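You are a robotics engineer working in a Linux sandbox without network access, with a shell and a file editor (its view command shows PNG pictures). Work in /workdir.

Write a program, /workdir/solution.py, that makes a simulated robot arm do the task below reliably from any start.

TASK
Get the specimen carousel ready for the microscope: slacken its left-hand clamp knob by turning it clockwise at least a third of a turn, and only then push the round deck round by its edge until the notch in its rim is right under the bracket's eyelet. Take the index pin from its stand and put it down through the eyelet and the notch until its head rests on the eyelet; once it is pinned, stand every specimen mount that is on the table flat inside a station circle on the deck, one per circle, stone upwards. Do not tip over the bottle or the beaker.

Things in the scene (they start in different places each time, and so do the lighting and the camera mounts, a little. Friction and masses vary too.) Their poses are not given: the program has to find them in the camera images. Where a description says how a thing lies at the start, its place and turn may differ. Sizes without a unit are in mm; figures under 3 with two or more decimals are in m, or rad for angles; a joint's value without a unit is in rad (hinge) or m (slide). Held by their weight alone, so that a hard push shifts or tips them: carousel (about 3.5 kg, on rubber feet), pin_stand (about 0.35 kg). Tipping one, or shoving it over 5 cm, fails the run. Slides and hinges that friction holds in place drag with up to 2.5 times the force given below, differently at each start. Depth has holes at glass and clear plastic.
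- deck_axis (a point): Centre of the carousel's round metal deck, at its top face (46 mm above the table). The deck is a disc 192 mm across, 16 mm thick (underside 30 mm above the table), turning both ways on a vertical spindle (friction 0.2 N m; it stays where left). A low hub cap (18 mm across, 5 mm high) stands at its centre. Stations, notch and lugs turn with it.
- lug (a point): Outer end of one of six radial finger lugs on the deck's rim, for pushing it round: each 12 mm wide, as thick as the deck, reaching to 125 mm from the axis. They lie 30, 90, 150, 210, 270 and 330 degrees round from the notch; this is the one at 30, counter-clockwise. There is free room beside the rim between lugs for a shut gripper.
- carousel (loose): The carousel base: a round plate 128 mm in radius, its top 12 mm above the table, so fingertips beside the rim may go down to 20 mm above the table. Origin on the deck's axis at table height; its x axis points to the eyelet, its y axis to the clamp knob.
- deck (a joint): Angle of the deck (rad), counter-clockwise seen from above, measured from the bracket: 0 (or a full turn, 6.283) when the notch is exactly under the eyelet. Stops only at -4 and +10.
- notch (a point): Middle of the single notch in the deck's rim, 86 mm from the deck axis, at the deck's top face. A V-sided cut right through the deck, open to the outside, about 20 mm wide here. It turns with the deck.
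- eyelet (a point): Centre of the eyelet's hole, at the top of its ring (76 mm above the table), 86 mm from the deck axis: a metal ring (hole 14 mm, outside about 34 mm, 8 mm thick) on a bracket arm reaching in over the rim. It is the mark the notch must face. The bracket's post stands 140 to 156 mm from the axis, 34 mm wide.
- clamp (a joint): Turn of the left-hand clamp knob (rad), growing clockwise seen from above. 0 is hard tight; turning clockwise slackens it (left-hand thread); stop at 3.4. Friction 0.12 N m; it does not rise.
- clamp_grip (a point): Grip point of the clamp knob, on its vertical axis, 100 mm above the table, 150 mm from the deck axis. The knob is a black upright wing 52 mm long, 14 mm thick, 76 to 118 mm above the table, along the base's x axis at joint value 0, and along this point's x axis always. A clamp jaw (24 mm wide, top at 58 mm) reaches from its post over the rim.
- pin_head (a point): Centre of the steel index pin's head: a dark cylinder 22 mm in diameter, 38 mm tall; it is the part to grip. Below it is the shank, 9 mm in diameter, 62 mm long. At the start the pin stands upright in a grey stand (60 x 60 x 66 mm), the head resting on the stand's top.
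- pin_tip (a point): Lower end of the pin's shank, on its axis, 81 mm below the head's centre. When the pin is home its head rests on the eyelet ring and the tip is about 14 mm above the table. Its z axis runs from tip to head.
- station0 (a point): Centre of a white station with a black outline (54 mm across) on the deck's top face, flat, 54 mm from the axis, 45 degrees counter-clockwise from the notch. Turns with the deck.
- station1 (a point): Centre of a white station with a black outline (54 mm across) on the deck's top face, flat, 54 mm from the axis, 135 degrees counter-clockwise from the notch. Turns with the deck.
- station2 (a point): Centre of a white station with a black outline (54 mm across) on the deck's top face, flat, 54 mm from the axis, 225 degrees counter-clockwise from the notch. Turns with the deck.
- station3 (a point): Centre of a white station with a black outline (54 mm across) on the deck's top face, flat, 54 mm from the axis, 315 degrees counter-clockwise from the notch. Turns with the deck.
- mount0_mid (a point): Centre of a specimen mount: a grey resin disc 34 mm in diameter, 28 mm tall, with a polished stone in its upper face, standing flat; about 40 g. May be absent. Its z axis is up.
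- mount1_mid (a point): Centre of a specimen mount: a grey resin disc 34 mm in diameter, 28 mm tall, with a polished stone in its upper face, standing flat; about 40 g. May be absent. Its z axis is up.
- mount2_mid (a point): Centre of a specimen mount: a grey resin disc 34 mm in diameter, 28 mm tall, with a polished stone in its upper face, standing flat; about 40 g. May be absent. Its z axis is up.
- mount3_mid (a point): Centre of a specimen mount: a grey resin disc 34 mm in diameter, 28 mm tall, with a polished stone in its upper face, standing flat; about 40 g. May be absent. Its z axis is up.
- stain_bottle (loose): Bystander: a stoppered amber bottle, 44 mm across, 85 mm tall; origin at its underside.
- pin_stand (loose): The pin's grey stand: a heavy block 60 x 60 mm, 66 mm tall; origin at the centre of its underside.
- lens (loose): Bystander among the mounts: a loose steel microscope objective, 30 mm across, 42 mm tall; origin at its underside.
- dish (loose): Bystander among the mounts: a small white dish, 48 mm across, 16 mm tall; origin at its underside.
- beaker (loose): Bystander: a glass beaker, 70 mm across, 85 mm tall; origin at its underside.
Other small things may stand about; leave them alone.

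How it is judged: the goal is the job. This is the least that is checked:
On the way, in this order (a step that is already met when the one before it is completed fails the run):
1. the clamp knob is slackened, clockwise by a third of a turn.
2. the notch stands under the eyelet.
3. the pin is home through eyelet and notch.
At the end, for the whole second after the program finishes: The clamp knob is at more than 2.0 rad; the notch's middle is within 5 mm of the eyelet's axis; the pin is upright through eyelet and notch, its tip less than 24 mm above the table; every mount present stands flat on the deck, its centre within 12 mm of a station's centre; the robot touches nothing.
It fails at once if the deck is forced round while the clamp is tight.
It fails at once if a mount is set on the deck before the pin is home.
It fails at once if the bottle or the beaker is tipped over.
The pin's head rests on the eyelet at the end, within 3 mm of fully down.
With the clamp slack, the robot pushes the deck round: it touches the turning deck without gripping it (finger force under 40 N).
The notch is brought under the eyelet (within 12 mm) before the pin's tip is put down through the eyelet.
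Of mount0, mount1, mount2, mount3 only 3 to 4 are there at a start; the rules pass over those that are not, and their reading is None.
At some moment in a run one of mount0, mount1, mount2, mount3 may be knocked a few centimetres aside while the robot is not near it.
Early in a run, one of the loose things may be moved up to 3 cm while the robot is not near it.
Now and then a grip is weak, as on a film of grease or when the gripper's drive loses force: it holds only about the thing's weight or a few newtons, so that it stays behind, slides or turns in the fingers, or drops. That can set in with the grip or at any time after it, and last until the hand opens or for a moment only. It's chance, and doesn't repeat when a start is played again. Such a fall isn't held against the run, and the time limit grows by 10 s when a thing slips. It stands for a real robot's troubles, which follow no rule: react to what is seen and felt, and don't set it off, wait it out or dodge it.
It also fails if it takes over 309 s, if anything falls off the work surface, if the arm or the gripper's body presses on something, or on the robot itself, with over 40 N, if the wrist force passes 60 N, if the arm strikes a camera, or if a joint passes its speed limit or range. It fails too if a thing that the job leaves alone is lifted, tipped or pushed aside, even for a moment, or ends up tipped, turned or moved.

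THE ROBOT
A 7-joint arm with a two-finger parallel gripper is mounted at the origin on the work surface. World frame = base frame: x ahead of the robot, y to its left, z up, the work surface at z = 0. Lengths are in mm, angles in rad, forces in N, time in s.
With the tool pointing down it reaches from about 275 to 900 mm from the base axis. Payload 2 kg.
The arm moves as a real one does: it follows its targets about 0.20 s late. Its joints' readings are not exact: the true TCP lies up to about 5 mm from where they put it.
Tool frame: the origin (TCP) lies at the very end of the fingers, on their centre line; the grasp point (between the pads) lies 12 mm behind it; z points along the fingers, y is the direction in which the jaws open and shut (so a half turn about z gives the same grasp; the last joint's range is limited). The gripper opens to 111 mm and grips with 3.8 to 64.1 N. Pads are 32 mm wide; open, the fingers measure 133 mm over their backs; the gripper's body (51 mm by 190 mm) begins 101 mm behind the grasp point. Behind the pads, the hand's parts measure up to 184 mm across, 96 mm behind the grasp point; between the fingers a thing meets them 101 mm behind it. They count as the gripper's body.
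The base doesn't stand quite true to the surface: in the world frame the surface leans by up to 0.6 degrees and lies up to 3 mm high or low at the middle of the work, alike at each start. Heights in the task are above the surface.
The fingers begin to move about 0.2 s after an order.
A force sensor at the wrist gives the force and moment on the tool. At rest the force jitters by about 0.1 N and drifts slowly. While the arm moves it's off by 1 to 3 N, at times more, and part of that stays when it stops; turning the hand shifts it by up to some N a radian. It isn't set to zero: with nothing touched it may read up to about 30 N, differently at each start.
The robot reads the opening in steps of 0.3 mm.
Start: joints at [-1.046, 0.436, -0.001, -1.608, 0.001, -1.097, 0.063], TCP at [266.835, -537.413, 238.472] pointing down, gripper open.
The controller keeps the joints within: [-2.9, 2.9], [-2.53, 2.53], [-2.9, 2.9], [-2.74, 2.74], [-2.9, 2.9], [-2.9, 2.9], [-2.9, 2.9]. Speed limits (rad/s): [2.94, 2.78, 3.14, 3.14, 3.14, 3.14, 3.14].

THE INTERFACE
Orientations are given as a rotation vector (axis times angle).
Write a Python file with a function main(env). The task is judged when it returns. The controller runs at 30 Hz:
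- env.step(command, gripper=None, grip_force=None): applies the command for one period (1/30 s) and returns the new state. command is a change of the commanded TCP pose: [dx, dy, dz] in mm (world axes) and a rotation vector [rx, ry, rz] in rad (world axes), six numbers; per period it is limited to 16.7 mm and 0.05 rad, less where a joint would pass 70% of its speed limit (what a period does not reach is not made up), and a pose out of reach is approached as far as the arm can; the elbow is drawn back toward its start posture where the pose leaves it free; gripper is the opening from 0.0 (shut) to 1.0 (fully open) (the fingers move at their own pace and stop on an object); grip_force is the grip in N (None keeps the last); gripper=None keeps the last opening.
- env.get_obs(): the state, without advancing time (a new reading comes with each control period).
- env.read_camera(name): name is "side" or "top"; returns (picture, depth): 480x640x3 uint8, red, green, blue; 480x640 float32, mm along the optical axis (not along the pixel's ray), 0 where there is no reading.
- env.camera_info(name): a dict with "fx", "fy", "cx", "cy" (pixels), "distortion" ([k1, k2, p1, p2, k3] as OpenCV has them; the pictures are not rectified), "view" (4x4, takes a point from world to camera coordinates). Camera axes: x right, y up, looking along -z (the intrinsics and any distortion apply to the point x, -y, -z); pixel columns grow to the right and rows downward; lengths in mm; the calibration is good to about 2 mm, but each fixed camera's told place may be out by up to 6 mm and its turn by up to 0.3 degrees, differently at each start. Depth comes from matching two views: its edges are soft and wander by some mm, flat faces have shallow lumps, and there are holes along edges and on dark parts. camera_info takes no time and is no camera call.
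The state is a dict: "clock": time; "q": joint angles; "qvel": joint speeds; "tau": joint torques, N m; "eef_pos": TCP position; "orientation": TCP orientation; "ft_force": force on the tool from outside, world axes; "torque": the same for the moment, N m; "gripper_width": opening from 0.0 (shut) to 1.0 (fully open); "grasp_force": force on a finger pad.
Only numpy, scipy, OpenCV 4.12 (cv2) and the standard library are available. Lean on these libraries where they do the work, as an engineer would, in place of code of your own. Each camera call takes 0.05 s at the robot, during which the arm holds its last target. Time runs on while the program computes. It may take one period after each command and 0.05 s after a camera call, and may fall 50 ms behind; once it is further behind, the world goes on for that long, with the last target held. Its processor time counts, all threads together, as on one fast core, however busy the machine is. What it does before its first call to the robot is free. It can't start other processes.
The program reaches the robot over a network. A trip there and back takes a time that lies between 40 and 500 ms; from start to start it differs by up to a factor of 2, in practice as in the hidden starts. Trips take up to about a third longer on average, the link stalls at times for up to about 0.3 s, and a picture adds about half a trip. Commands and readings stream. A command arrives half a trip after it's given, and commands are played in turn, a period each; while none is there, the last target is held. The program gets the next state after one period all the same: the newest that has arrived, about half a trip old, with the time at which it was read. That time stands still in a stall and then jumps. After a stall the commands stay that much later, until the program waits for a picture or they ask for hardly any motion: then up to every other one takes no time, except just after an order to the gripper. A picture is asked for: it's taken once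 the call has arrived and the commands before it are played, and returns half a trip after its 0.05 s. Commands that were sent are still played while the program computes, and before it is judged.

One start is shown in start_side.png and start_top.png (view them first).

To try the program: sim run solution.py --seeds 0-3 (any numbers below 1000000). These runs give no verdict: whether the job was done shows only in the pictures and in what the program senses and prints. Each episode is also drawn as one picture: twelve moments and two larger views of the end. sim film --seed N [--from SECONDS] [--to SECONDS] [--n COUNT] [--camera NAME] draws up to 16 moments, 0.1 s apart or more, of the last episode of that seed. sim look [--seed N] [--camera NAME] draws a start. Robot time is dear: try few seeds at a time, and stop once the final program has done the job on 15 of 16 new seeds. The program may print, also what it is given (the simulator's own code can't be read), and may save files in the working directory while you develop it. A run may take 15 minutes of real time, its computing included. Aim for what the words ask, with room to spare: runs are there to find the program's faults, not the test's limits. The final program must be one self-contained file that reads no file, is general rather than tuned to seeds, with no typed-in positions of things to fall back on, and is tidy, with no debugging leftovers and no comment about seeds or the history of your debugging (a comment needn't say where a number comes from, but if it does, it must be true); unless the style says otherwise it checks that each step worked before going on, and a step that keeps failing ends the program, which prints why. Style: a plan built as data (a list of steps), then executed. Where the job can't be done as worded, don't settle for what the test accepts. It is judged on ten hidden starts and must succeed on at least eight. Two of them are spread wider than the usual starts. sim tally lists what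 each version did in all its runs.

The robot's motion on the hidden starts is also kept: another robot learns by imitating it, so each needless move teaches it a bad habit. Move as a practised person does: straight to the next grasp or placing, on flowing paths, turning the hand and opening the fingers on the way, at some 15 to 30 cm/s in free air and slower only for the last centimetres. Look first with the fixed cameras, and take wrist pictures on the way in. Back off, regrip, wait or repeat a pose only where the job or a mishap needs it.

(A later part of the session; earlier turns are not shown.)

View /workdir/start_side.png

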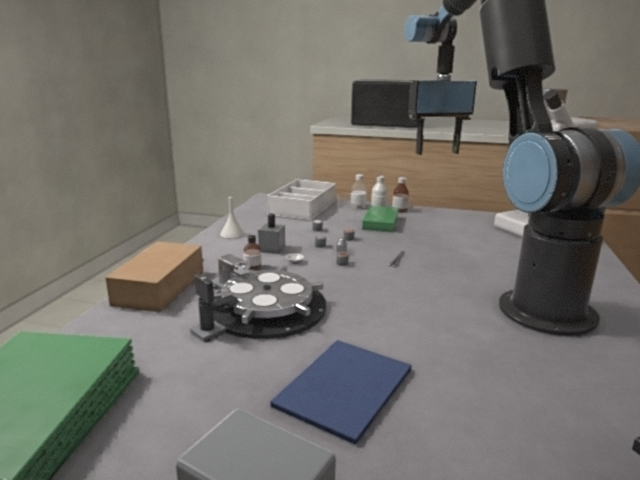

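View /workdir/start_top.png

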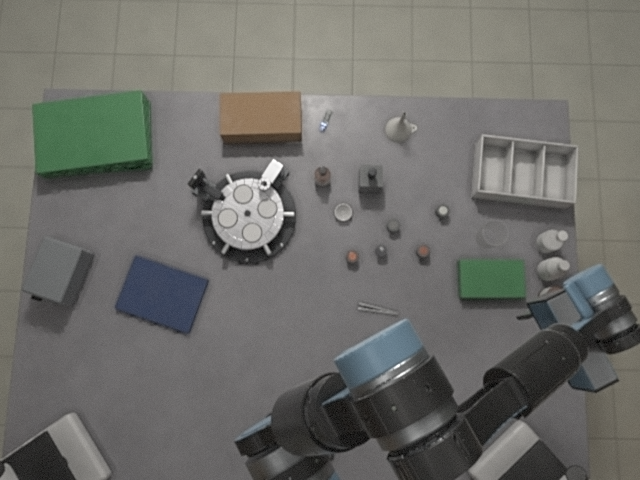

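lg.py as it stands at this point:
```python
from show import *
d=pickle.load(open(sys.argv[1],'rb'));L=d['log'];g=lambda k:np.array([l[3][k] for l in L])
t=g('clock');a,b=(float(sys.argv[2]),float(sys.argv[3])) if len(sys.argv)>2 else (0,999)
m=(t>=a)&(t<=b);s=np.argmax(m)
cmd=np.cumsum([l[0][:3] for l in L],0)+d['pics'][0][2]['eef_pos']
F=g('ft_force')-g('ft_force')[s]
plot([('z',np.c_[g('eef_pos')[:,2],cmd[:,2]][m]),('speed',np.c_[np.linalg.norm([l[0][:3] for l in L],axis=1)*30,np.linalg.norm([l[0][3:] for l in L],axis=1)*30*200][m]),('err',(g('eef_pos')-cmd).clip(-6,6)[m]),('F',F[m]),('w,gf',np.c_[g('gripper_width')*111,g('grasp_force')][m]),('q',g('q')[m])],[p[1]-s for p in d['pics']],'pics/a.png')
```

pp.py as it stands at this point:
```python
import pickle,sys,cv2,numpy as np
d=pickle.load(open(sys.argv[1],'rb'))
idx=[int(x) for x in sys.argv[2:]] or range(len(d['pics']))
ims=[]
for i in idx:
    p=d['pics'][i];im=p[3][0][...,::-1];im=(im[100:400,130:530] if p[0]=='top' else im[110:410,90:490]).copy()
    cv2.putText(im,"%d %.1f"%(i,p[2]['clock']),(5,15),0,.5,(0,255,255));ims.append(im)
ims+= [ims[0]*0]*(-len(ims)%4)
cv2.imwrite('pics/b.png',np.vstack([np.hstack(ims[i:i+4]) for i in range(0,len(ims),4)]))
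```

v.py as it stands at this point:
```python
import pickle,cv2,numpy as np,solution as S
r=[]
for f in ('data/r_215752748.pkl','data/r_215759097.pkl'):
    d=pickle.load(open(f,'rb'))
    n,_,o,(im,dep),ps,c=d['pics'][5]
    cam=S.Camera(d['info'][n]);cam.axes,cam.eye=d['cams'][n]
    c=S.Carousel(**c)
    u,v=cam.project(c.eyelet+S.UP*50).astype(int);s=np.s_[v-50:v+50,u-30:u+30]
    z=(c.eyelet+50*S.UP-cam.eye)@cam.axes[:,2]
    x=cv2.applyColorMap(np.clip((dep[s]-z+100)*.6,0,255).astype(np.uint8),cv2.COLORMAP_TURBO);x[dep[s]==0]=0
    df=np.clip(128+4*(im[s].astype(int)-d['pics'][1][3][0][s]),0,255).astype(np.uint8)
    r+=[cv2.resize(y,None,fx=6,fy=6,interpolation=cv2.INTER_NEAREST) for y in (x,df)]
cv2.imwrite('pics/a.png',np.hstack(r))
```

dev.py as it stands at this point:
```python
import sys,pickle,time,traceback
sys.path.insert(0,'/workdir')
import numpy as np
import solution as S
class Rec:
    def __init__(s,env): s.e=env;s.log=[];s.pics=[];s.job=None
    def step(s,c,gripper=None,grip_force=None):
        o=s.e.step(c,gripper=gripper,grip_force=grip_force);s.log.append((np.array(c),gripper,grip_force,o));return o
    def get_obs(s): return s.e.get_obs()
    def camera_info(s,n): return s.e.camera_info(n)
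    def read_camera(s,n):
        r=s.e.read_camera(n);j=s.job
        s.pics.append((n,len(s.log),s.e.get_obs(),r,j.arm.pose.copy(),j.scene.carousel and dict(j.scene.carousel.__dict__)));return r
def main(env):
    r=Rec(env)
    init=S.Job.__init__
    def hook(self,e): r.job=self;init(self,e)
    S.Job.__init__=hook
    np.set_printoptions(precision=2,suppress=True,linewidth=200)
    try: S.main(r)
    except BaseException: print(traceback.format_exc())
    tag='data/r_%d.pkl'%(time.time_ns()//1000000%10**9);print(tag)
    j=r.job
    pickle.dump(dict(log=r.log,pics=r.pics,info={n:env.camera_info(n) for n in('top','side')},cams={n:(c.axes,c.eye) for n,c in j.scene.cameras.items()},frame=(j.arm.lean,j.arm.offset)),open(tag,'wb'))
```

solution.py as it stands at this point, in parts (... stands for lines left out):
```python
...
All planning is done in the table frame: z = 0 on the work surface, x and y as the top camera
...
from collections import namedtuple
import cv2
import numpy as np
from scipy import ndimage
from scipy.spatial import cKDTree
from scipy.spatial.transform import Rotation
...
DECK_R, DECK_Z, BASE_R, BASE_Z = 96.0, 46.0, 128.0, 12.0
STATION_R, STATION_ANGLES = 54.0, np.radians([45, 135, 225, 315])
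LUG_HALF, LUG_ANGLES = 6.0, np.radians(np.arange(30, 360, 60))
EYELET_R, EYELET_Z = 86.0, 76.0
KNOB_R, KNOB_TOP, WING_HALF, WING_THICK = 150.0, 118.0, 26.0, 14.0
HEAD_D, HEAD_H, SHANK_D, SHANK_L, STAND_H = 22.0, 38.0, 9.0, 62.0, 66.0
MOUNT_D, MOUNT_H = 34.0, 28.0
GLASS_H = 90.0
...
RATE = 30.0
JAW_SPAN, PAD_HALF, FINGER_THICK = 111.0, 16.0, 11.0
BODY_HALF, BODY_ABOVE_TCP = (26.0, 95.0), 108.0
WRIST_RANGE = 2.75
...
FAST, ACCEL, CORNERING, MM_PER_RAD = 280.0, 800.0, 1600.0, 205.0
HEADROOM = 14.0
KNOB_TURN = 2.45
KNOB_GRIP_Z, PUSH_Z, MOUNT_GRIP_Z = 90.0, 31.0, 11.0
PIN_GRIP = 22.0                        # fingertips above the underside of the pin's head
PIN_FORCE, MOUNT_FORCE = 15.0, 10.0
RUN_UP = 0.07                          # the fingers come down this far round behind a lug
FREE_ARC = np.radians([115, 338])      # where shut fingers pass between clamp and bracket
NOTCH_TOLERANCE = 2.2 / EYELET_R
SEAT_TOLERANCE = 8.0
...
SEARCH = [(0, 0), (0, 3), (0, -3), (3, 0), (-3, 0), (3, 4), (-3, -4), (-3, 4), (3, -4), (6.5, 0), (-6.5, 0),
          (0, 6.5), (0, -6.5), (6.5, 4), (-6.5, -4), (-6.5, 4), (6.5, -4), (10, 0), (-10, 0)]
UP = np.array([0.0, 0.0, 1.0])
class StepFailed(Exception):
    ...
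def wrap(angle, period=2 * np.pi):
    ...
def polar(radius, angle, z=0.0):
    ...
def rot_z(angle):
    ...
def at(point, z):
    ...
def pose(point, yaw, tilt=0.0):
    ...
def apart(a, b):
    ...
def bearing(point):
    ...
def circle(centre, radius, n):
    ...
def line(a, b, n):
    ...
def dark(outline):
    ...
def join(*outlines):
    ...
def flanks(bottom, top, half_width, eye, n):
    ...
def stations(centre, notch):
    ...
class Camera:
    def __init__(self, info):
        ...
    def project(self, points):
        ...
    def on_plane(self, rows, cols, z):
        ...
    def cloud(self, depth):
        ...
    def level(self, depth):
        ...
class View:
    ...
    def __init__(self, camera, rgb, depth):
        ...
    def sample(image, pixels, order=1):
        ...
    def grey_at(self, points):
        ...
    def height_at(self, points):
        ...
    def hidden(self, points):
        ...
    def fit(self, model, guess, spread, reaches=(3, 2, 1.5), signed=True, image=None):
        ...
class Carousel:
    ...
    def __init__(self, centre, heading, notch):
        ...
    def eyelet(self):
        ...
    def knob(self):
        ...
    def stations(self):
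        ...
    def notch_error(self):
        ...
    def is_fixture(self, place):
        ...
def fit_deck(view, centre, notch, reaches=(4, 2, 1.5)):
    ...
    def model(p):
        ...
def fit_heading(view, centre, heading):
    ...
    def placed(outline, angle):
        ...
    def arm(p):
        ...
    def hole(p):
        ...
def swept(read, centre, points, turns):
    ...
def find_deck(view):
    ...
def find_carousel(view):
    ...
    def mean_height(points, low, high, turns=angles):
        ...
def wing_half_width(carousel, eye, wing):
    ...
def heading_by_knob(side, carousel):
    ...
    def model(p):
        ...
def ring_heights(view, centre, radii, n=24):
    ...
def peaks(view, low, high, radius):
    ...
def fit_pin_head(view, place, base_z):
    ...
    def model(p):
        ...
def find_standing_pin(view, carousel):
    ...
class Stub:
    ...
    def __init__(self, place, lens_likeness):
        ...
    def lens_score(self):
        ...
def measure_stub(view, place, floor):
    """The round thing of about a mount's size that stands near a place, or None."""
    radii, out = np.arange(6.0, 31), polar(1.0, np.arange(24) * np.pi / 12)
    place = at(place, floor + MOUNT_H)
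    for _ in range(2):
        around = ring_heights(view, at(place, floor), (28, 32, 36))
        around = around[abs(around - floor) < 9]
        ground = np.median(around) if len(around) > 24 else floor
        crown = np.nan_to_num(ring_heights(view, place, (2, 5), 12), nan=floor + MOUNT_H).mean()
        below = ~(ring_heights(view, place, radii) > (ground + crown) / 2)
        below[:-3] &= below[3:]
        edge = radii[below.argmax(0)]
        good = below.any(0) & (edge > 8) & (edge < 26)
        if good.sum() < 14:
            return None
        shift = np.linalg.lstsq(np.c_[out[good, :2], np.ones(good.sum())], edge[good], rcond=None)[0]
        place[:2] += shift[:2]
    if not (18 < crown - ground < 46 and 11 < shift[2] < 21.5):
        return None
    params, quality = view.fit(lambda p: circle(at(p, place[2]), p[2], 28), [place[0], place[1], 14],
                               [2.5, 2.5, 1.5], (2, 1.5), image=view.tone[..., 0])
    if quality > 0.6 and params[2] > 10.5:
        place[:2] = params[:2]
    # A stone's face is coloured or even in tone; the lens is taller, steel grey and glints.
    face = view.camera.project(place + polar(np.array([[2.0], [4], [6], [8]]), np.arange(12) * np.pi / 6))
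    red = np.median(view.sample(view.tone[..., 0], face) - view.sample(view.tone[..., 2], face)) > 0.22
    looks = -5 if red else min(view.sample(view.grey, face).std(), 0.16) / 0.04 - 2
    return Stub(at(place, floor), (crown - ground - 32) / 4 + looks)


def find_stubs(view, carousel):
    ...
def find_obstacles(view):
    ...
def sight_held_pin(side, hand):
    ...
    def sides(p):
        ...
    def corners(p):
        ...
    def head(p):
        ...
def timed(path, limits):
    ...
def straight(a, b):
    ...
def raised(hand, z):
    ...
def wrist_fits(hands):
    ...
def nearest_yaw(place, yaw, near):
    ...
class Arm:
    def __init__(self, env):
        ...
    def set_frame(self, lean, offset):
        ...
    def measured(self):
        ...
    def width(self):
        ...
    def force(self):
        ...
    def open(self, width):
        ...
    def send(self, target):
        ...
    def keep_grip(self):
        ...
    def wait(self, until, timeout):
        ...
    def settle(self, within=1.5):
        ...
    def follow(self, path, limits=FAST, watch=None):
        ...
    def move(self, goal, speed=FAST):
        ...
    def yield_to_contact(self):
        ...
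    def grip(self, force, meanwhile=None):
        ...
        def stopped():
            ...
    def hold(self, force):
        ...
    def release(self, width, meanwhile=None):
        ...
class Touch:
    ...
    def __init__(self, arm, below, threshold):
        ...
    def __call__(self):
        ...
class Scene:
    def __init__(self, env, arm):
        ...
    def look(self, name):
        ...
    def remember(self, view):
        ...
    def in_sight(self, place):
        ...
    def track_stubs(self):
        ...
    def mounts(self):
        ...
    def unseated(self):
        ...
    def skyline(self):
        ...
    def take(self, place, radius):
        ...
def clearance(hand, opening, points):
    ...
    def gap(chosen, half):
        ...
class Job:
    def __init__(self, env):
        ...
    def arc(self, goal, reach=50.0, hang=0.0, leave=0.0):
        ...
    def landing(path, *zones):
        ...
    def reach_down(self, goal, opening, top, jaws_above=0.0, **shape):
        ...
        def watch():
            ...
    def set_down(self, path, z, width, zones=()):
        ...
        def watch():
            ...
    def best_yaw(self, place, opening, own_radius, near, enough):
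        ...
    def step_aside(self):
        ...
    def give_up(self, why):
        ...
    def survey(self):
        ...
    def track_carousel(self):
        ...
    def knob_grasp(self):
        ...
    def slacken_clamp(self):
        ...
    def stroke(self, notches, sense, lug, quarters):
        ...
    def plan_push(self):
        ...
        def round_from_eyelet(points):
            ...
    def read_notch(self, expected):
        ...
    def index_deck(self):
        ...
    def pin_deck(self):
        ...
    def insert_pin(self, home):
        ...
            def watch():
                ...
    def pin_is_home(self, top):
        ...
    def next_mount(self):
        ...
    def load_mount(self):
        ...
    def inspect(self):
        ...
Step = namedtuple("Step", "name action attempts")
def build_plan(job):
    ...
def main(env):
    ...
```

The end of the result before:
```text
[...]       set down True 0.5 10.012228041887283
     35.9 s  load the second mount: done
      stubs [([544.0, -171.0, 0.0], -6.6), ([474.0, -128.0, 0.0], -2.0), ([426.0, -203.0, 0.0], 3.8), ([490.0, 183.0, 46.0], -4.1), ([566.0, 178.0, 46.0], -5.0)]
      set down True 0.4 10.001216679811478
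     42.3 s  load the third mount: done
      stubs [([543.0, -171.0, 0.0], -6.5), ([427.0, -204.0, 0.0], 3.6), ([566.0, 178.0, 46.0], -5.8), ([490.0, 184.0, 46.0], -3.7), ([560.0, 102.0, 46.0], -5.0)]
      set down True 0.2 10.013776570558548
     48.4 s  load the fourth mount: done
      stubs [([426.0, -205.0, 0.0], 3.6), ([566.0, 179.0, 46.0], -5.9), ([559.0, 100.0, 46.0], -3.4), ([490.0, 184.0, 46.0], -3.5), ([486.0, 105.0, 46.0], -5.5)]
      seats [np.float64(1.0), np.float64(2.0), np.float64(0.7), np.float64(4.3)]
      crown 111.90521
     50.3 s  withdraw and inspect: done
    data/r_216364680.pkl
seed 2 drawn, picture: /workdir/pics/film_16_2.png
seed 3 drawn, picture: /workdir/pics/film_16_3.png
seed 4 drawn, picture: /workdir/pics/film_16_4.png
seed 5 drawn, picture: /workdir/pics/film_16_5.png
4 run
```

```bash
cd /workdir; wc -l solution.py; python3 lg.py data/r_216365149.pkl 38 52; python3 pp.py data/r_216365149.pkl 6 7 8 9 10 11 12 13
```

View /workdir/pics/a.png

View /workdir/pics/b.png

View /workdir/pics/film_16_2.png

```text
1151 solution.py
Traceback (most recent call last):
  File "/workdir/lg.py", line 2, in <module>
    d=pickle.load(open(sys.argv[1],'rb'));L=d['log'];g=lambda k:np.array([l[3][k] for l in L])
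                  ~~~~^^^^^^^^^^^^^^^^^^
FileNotFoundError: [Errno 2] No such file or directory: 'data/r_216365149.pkl'
Traceback (most recent call last):
  File "/workdir/pp.py", line 2, in <module>
    d=pickle.load(open(sys.argv[1],'rb'))
                  ~~~~^^^^^^^^^^^^^^^^^^
FileNotFoundError: [Errno 2] No such file or directory: 'data/r_216365149.pkl'
```

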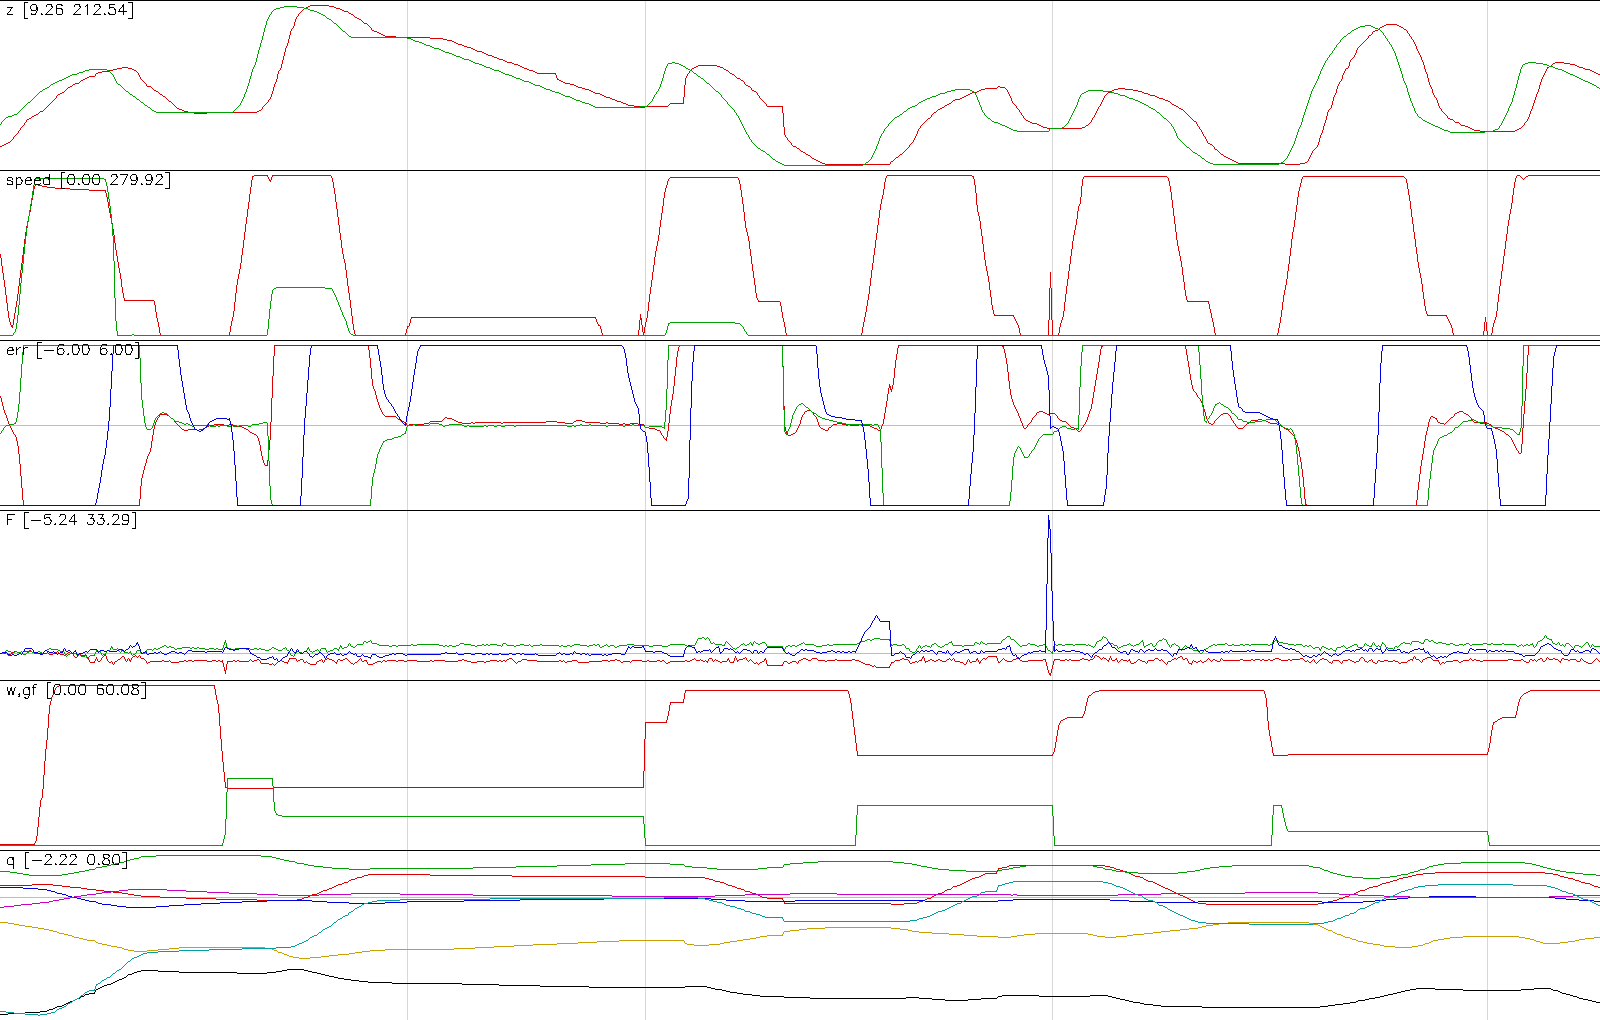

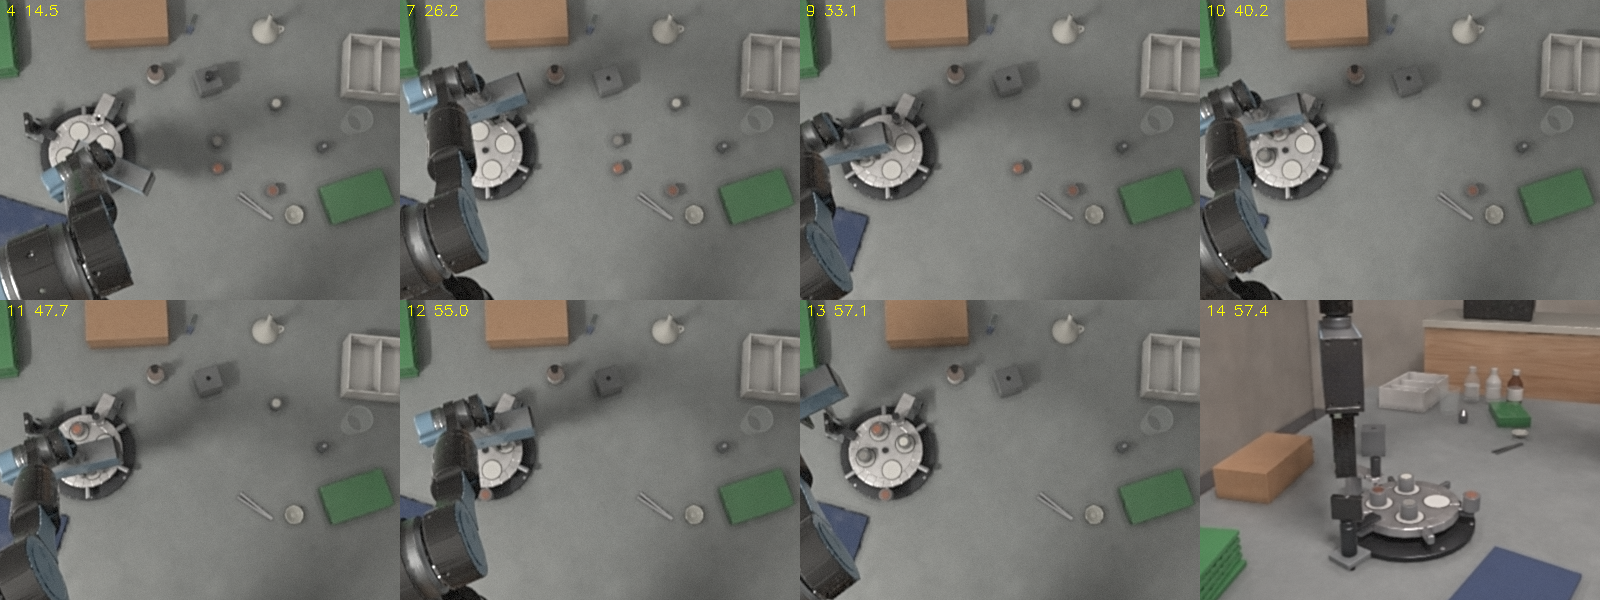

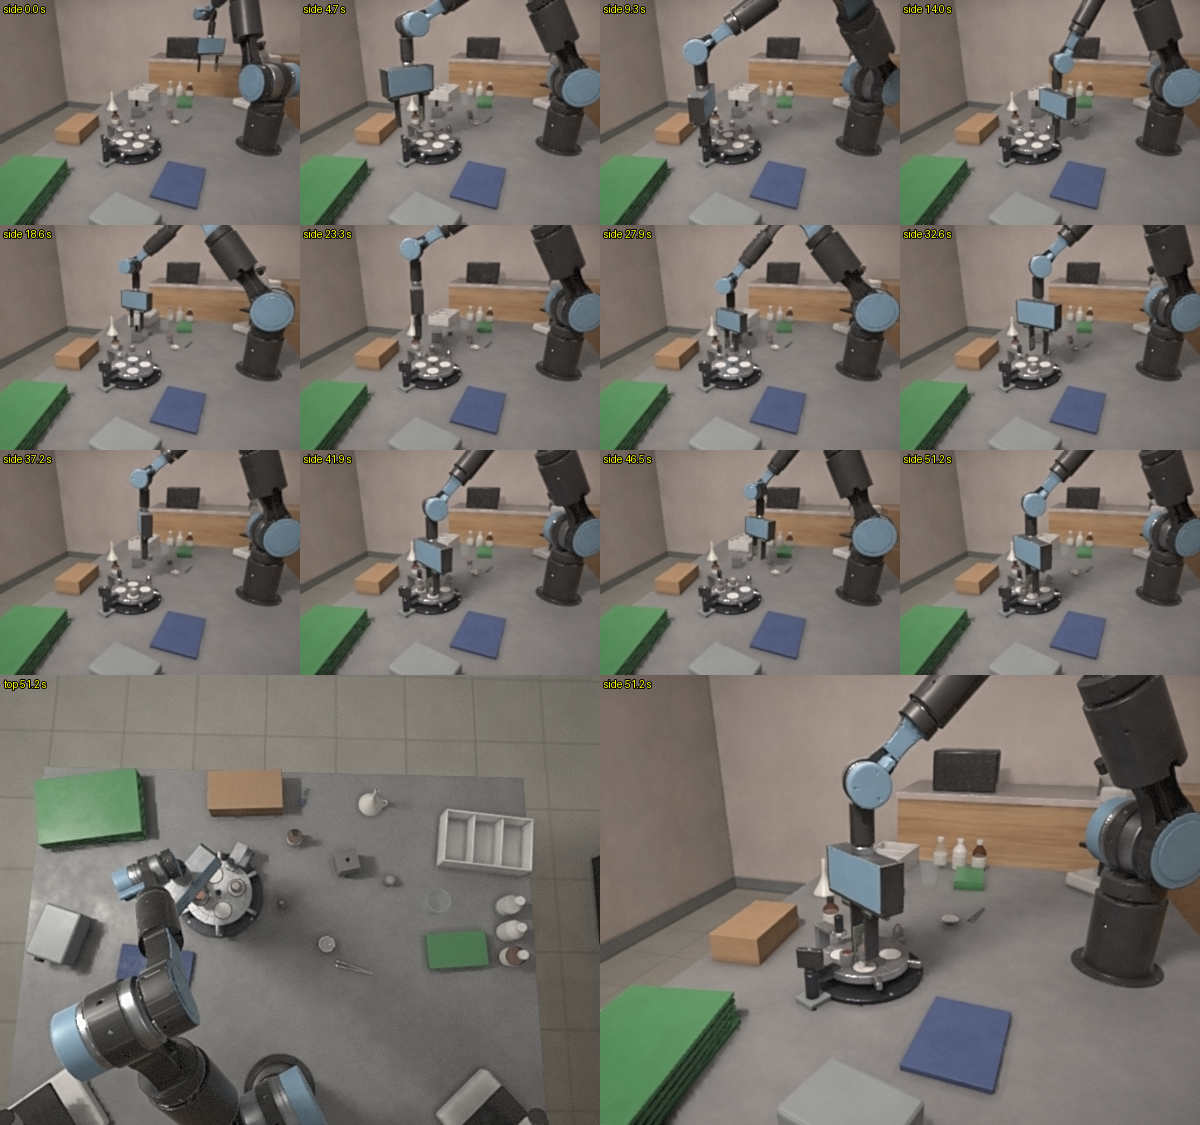

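```bash
cd /workdir; sim film --seed 2 --from 44.5 --to 51.2 --n 12 --camera top; ls data; grep -c '^$' solution.py; grep -n "^def \|^class " solution.py
```

View /workdir/pics/part_2_0.png

```text
picture: /workdir/pics/part_1_2.png
R.pkl
cap_1799214837499600861.pkl
cap_1799214838177037925.pkl
cap_1799214860176113517.pkl
cap_1799214860575235494.pkl
cap_1799214860648876586.pkl
cap_1799214861066471439.pkl
cap_1799214869050604066.pkl
cap_1799214869448599590.pkl
e1_1799215277392322062.pkl
e1_1799215278004025328.pkl
r_215752748.pkl
r_215759097.pkl
r_216364680.pkl
r_216369253.pkl
r_216371465.pkl
200
50:class StepFailed(Exception):
56:def wrap(angle, period=2 * np.pi):
60:def polar(radius, angle, z=0.0):
65:def rot_z(angle):
70:def at(point, z):
74:def pose(point, yaw, tilt=0.0):
78:def apart(a, b):
83:def bearing(point):
89:def circle(centre, radius, n):
94:def line(a, b, n):
100:def dark(outline):
104:def join(*outlines):
108:def flanks(bottom, top, half_width, eye, n):
115:def stations(centre, notch):
121:class Camera:
162:class View:
222:class Carousel:
250:def fit_deck(view, centre, notch, reaches=(4, 2, 1.5)):
258:def fit_heading(view, centre, heading):
275:def swept(read, centre, points, turns):
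281:def find_deck(view):
305:def find_carousel(view):
331:def wing_half_width(carousel, eye, wing):
337:def heading_by_knob(side, carousel):
347:def ring_heights(view, centre, radii, n=24):
352:def peaks(view, low, high, radius):
362:def fit_pin_head(view, place, base_z):
372:def find_standing_pin(view, carousel):
384:class Stub:
395:def measure_stub(view, place, floor):
425:def find_stubs(view, carousel):
447:def find_obstacles(view):
459:def sight_held_pin(side, hand):
494:def timed(path, limits):
514:def straight(a, b):
518:def raised(hand, z):
522:def wrist_fits(hands):
528:def nearest_yaw(place, yaw, near):
534:class Arm:
646:class Touch:
664:class Scene:
742:def clearance(hand, opening, points):
754:class Job:
1128:def build_plan(job):
1139:def main(env):
```

```text
The path /workdir/pics/part_2_0.png does not exist. Please provide a valid path.
```

View /workdir/pics/part_1_2.png

```bash
cd /workdir; cat > zoom.py <<'E'
import pickle,cv2,sys,numpy as np,solution as S
def crop(d,i,P,h,w,k,marks=(),gain=1.4):
    n,_,o,(im,dep),ps,c=d['pics'][i]
    cam=S.Camera(d['info'][n]);cam.axes,cam.eye=d['cams'][n]
    u,v=cam.project(np.array(P,float)).astype(int)
    x=cv2.resize(cv2.convertScaleAbs(im[v-h:v+h,u-w:u+w,::-1],alpha=gain),None,fx=k,fy=k,interpolation=cv2.INTER_CUBIC)
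    for p in marks: cv2.circle(x,tuple(((cam.project(np.array(p,float))-[u-w,v-h]+.5)*k).astype(int).tolist()),2,(0,0,255),-1)
    return x
E
cat > v.py <<'E'
from zoom import *
r=[];r2=[]
for f in ('data/r_216371465.pkl','data/r_216369253.pkl','data/r_216364680.pkl'):
    d=pickle.load(open(f,'rb'));ps=d['pics']
    i=[k for k,p in enumerate(ps) if p[0]=='side' and p[4][2]>150][-1]
    c=S.Carousel(**ps[i][5]);P=d['frame'][0].inv().apply(ps[i][2]['eef_pos']-d['frame'][1])
    r.append(crop(d,i,c.eyelet+[0,0,50],40,30,8,[c.eyelet,P,S.at(P,96)]))
    r2.append(crop(d,len(ps)-1,c.centre+[20,0,70],48,48,5,list(c.stations+[0,0,28])+[c.eyelet+[0,0,38]],1.1))
cv2.imwrite('pics/a.png',np.vstack([np.hstack(r),np.hstack(r2)]))
E
python3 v.py
```

View /workdir/pics/a.png

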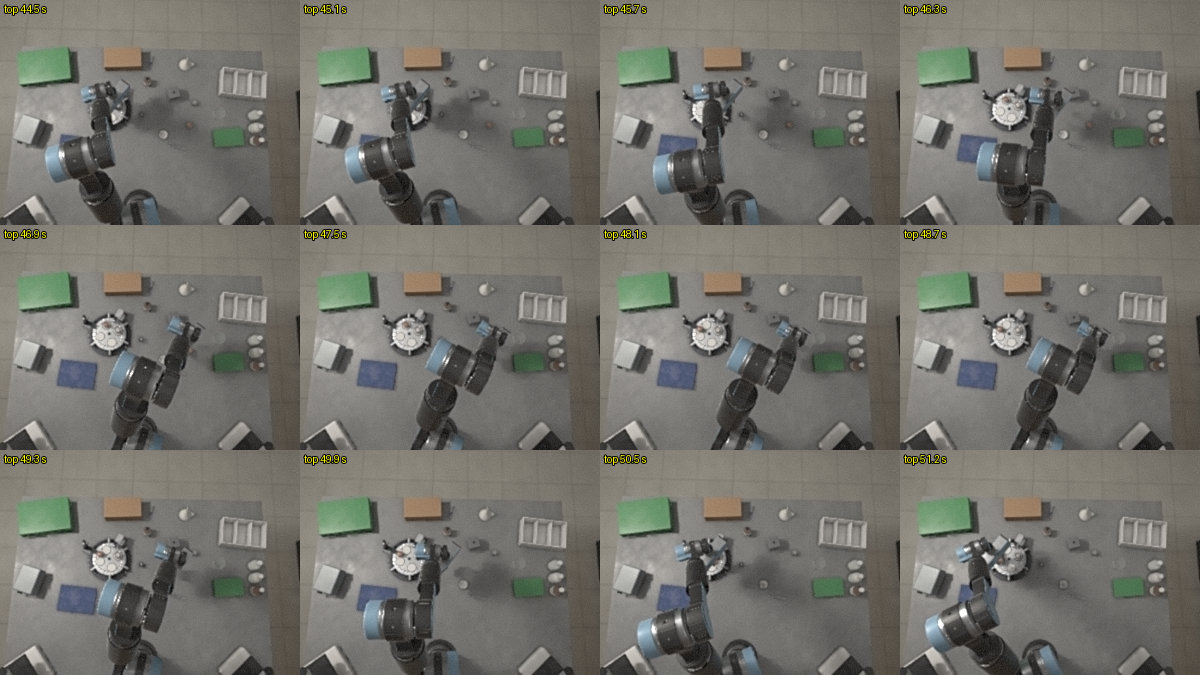

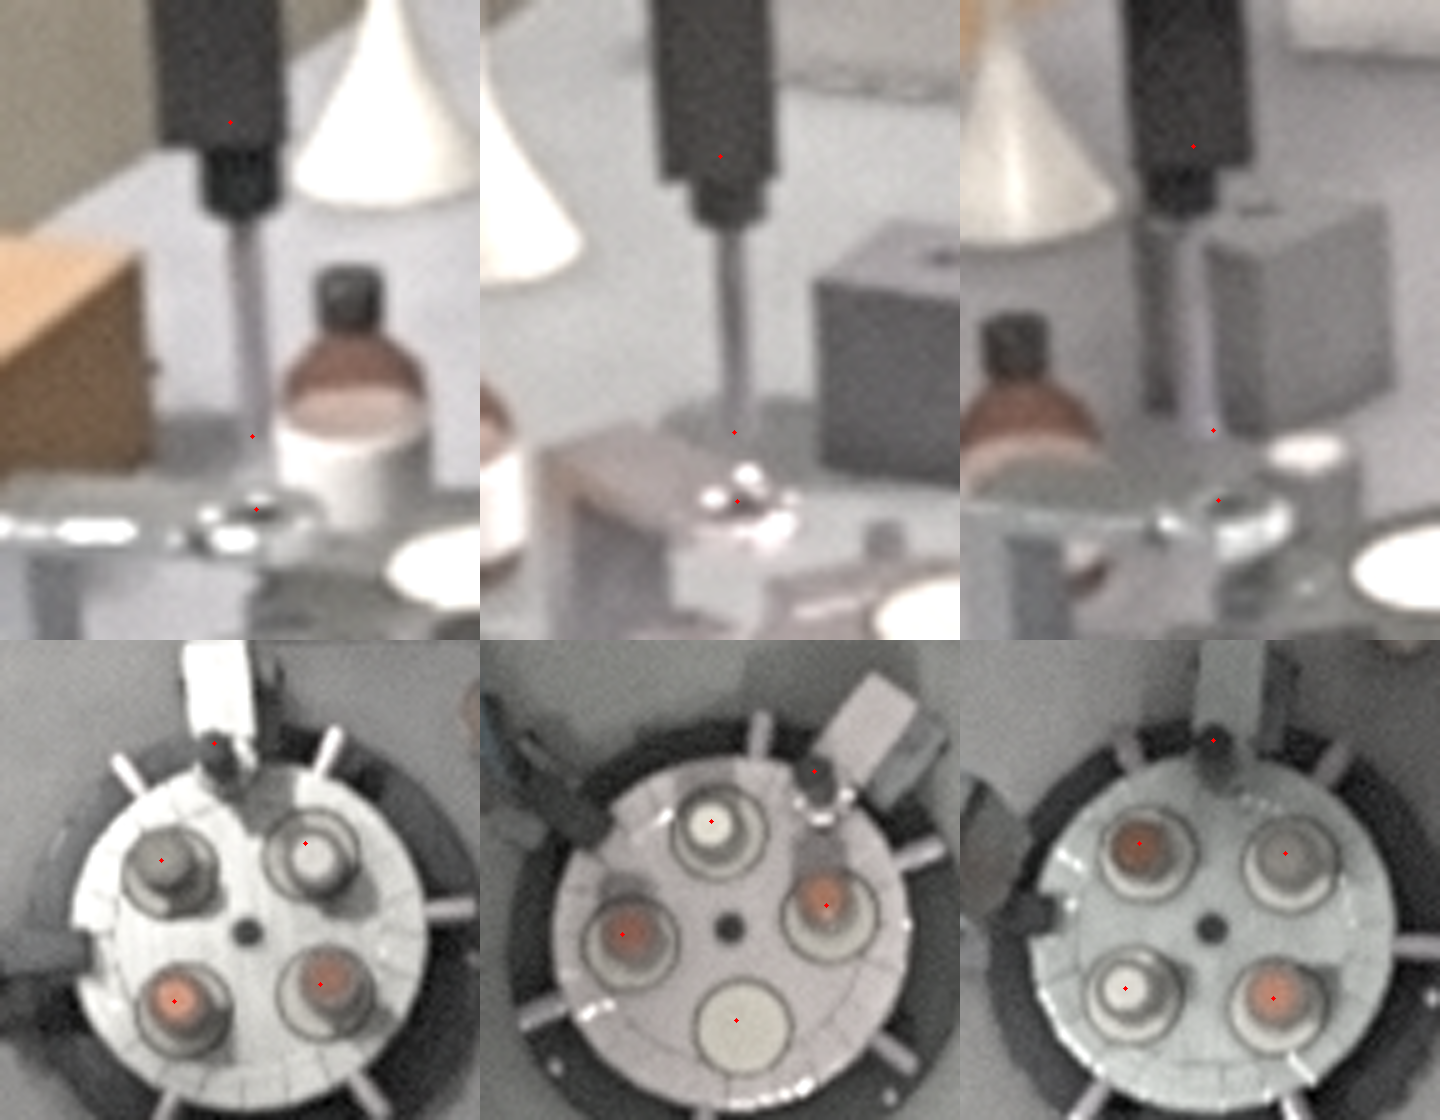

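```bash
cd /workdir; python3 - <<'E'
s=open('solution.py').read()
a=s.index("    params, quality = view.fit(lambda p: circle(at(p, place[2]), p[2], 28)");b=s.index("    # A stone's face is coloured")
s=s[:a]+"    place = centre_of_rings(view, place)\n"+s[b:]
s=s.replace('''def measure_stub(''','''def centre_of_rings(view, place):
    """The point near a place about which the picture, over a mount's face, is most like rings."""
    grid = np.arange(-7.0, 7.1, 1.0)
    shifts = np.stack(np.meshgrid(grid, grid, [0.0]), -1).reshape(-1, 3)
    rings = polar(np.array([[10.0], [12], [13.5], [15], [16.5]]), np.arange(16) * np.pi / 8)
    pixels = view.camera.project(place + shifts[:, None, None] + rings).astype(np.float32)
    colours = cv2.remap(view.tone, pixels.reshape(len(shifts), -1, 2), None, cv2.INTER_LINEAR)
    colours = colours.reshape(*pixels.shape[:3], 3)
    colours[..., 0] += 2 * (colours[..., 0] - colours[..., 2])
    cost = abs(colours - colours.mean(2, keepdims=True)).mean((1, 2, 3)) + 0.0003 * (shifts ** 2).sum(1)
    weight = np.exp((cost.min() - cost) / 0.002)
    return place + weight @ shifts / weight.sum()


def measure_stub(''')
open('solution.py','w').write(s)
d=open('dev.py').read()
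d=d.replace("info={n:env.camera_info(n) for n in('top','side')}","info=info").replace("    r=Rec(env)\n","    r=Rec(env);info={n:env.camera_info(n) for n in('top','side')}\n")
open('dev.py','w').write(d)
E
cat > v.py <<'E'
from zoom import *
import glob
rows=[]
for f in sorted(glob.glob('data/r_*')):
    d=pickle.load(open(f,'rb'));ps=d['pics'];r=[]
    cam=S.Camera(d['info']['top']);cam.axes,cam.eye=d['cams']['top']
    tops=[i for i,p in enumerate(ps) if p[0]=='top']
    c=S.Carousel(**ps[-1][5]);al=[]
    for i in (0,2,3,4,tops[-1]):
        v=S.View(cam,*ps[i][3]);st=S.find_stubs(v,c)
        if i in(2,tops[-1]):
            r+=[crop(d,i,s.place+[0,0,28],12,12,6,S.circle(s.place+[0,0,28],17,8)[0]) for s in st if i==2 or s.place[2]>0]
        if i==2:
            p=S.find_standing_pin(v,c);r.append(crop(d,i,p+[0,0,20],12,12,6,list(S.circle(p+[0,0,38],11,8)[0])+[p],2))
        if i<5: al.append(np.array([s.place[:2] for s in st if s.place[1]<60]+[S.find_standing_pin(v,c)[:2]]))
    print([np.round(np.std([a[S.apart(a,p).argmin()] for a in al],0),1).tolist() for p in al[1]])
    rows.append(np.hstack((r+[r[0]*0]*11)[:11]))
cv2.imwrite('pics/a.png',np.vstack(rows))
E
python3 v.py; sim run dev.py --seeds 2 | grep -v "^ *[~^]"
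```

View /workdir/pics/a.png

```text
[[0.1, 0.2], [0.2, 0.3], [0.4, 0.5], [0.1, 0.2], [0.8, 0.6], [0.0, 0.1]]
[[0.2, 0.3], [0.1, 0.8], [0.1, 0.8], [0.2, 0.2], [0.2, 0.2], [1.6, 0.1]]
[[0.2, 0.5], [0.2, 0.3], [0.2, 0.6], [0.1, 0.8], [0.2, 0.3], [1.5, 0.9]]
[[0.1, 0.1], [0.3, 0.1], [0.2, 0.3], [0.1, 0.1], [0.2, 0.1]]
[[0.0, 0.1], [0.1, 0.2], [0.1, 0.1], [0.2, 0.2], [0.2, 0.1], [0.1, 0.5]]
seed 2: ran (75.41 s, 0.59 s of it while the program computed)
  peaks (forces smoothed over 0.04 s; joint_speed as a share of its limit): {'wrist_N': 30.15, 'joint_speed': 0.43}
  printed:
      0.6 s  survey the table: done
      calib [-4.95 -1.01] 0.03 2.4201247918976847
      9.8 s  slacken the clamp: done
      push 155.550772625516 (1, np.float64(5.759586531581287), np.int64(-6))
      notch top -0.22 0.5089285714285714 [-0.1 -0.1  0. ]
     15.9 s  push the notch under the eyelet: done
      finger 0.8 half 14.7 higher -1.7 q 0.88
      head -1.1 half 10.1 q 0.50
      pin stop (0, 0) True [ 0.3  0.  -0.3  0.   0. ] 15.030739456415176
     25.4 s  pin the deck: done
      stubs [([642.0, -44.0, 0.0], -2.7), ([611.0, -312.0, 0.0], -3.1), ([535.0, 5.0, 0.0], 2.0), ([475.0, -279.0, 0.0], -6.4), ([459.0, -216.0, 0.0], -5.6)]
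      set down True 0.4 10.006378814578056
     32.0 s  load the first mount: done
      stubs [([611.0, -312.0, 0.0], -3.2), ([534.0, 9.0, 0.0], 2.3), ([475.0, -280.0, 0.0], -6.4), ([460.0, -216.0, 0.0], -5.8), ([541.0, 240.0, 46.0], -5.0)]
      grip 5.5 -> 30 at 36.0
     40.3 s  load the second mount: it slipped out of the fingers
      stubs [([612.0, -312.0, 0.0], -3.2), ([533.0, 5.0, 0.0], 2.3), ([475.0, -280.0, 0.0], -6.4), ([458.0, -211.0, 0.0], -5.1), ([542.0, 239.0, 46.0], -2.9)]
      set down True -0.4 10.00571072101593
     48.3 s  load the second mount: done
      stubs [([611.0, -312.0, 0.0], -3.1), ([534.0, 5.0, 0.0], 2.0), ([475.0, -280.0, 0.0], -6.4), ([542.0, 239.0, 46.0], -2.6), ([610.0, 206.0, 46.0], -5.0)]
      set down True -0.7 10.006372779607773
     55.8 s  load the third mount: done
      stubs [([611.0, -312.0, 0.0], -3.1), ([530.0, 6.0, 0.0], 2.1), ([583.0, 241.0, 46.0], -6.5), ([542.0, 239.0, 46.0], -2.6), ([507.0, 172.0, 46.0], -5.0)]
      set down False -3.2 10.000316798686981
     61.5 s  load the fourth mount: done
      stubs [([611.0, -312.0, 0.0], -3.1), ([534.0, 7.0, 0.0], 2.1), ([576.0, 138.0, 46.0], -5.3), ([541.0, 241.0, 46.0], -2.4), ([510.0, 169.0, 46.0], -5.1)]
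      stubs [([611.0, -312.0, 0.0], -3.1), ([534.0, 7.0, 0.0], 2.1), ([576.0, 138.0, 46.0], -5.3), ([541.0, 241.0, 46.0], -2.4), ([510.0, 169.0, 46.0], -5.1)]
      set down True -0.6 10.003258287906647
      stubs [([532.0, 5.0, 0.0], 2.0), ([605.0, 207.0, 46.0], -3.8), ([576.0, 139.0, 46.0], -5.6), ([541.0, 240.0, 46.0], -2.2), ([510.0, 170.0, 46.0], -5.1)]
      seats [np.float64(5.0), np.float64(1.0), np.float64(0.5), np.float64(3.3)]
      crown 107.91797
     73.9 s  withdraw and inspect: done
    data/r_216596100.pkl
seed 2 drawn, picture: /workdir/pics/film_17_2.png
1 run
```

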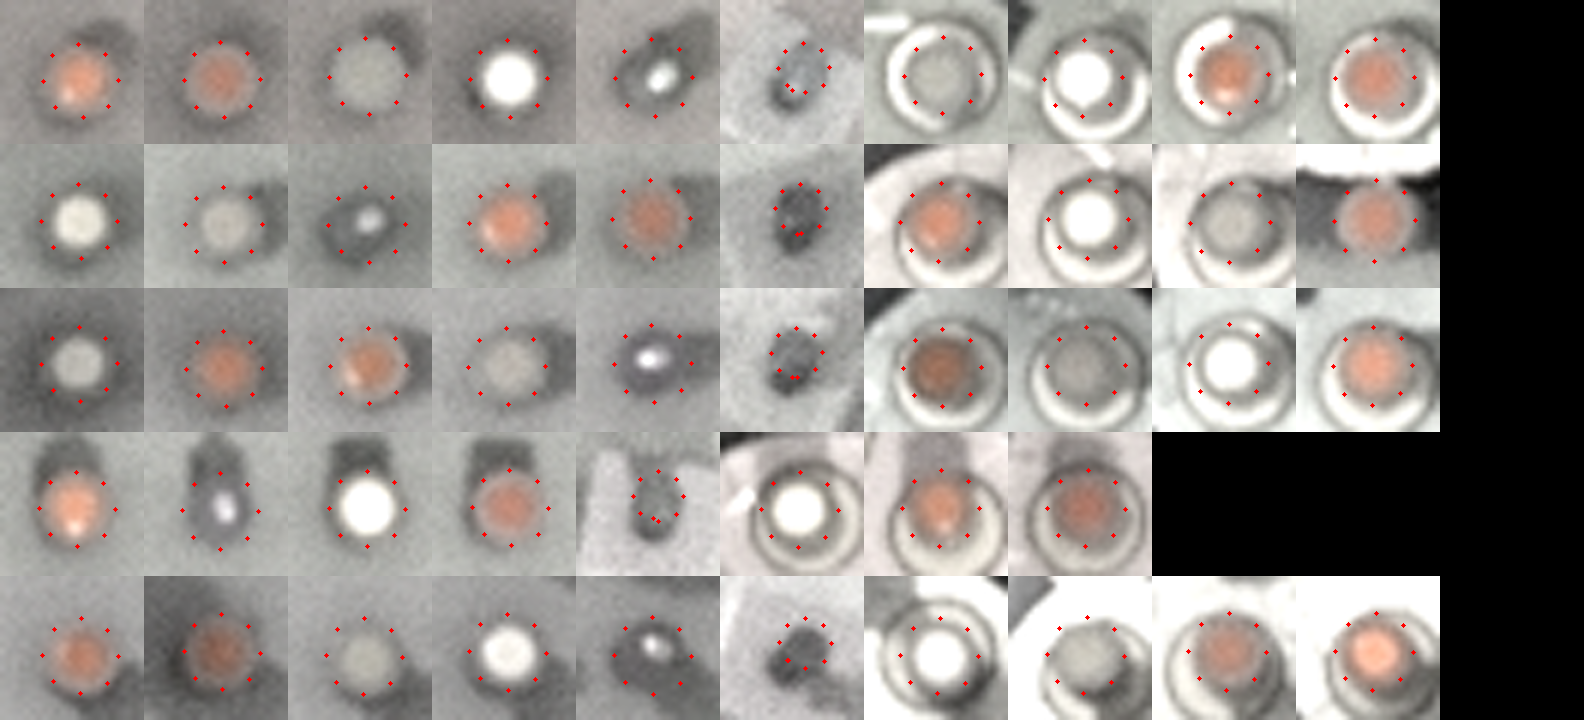

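```bash
cd /workdir; cat > exp2.py <<'E'
import sys;sys.path.insert(0,'/workdir')
import numpy as np, solution as S
def main(env):
    j=S.Job(env);j.survey();arm=j.arm
    p=S.pose(np.array([380,0,30.]),-1.0);arm.open(0)
    arm.follow(j.arc(p));arm.settle()
    for v in (20,28,36,45):
        t=S.Touch(arm,18,5.0);f0=arm.force[2];log=[]
        def w(): log.append(arm.force[2]-f0);return t()
        arm.follow(S.straight(arm.pose,S.raised(p,-25)),v,w)
        z=arm.measured[2];lead=z-arm.pose[2];n=len(log)
        while arm.pose[2]<z+20: arm.send(S.raised(arm.pose,arm.pose[2]+14));w()
        for i in range(14): arm.send(arm.pose);w()
        print(v,round(z,1),round(lead,1),np.round(log[n-2:]).tolist(),arm.state['clock'])
        arm.move(p);arm.settle()
E
sim run exp2.py --seeds 1
```

```text
seed 1: stopped at 5.41 s: the force at the wrist passed 60 N (5.41 s, 0.05 s of it while the program computed)
  peaks (forces smoothed over 0.04 s; joint_speed as a share of its limit): {'wrist_N': 64.41, 'joint_speed': 0.23}
seed 1 drawn, picture: /workdir/pics/film_18_1.png
1 run
```

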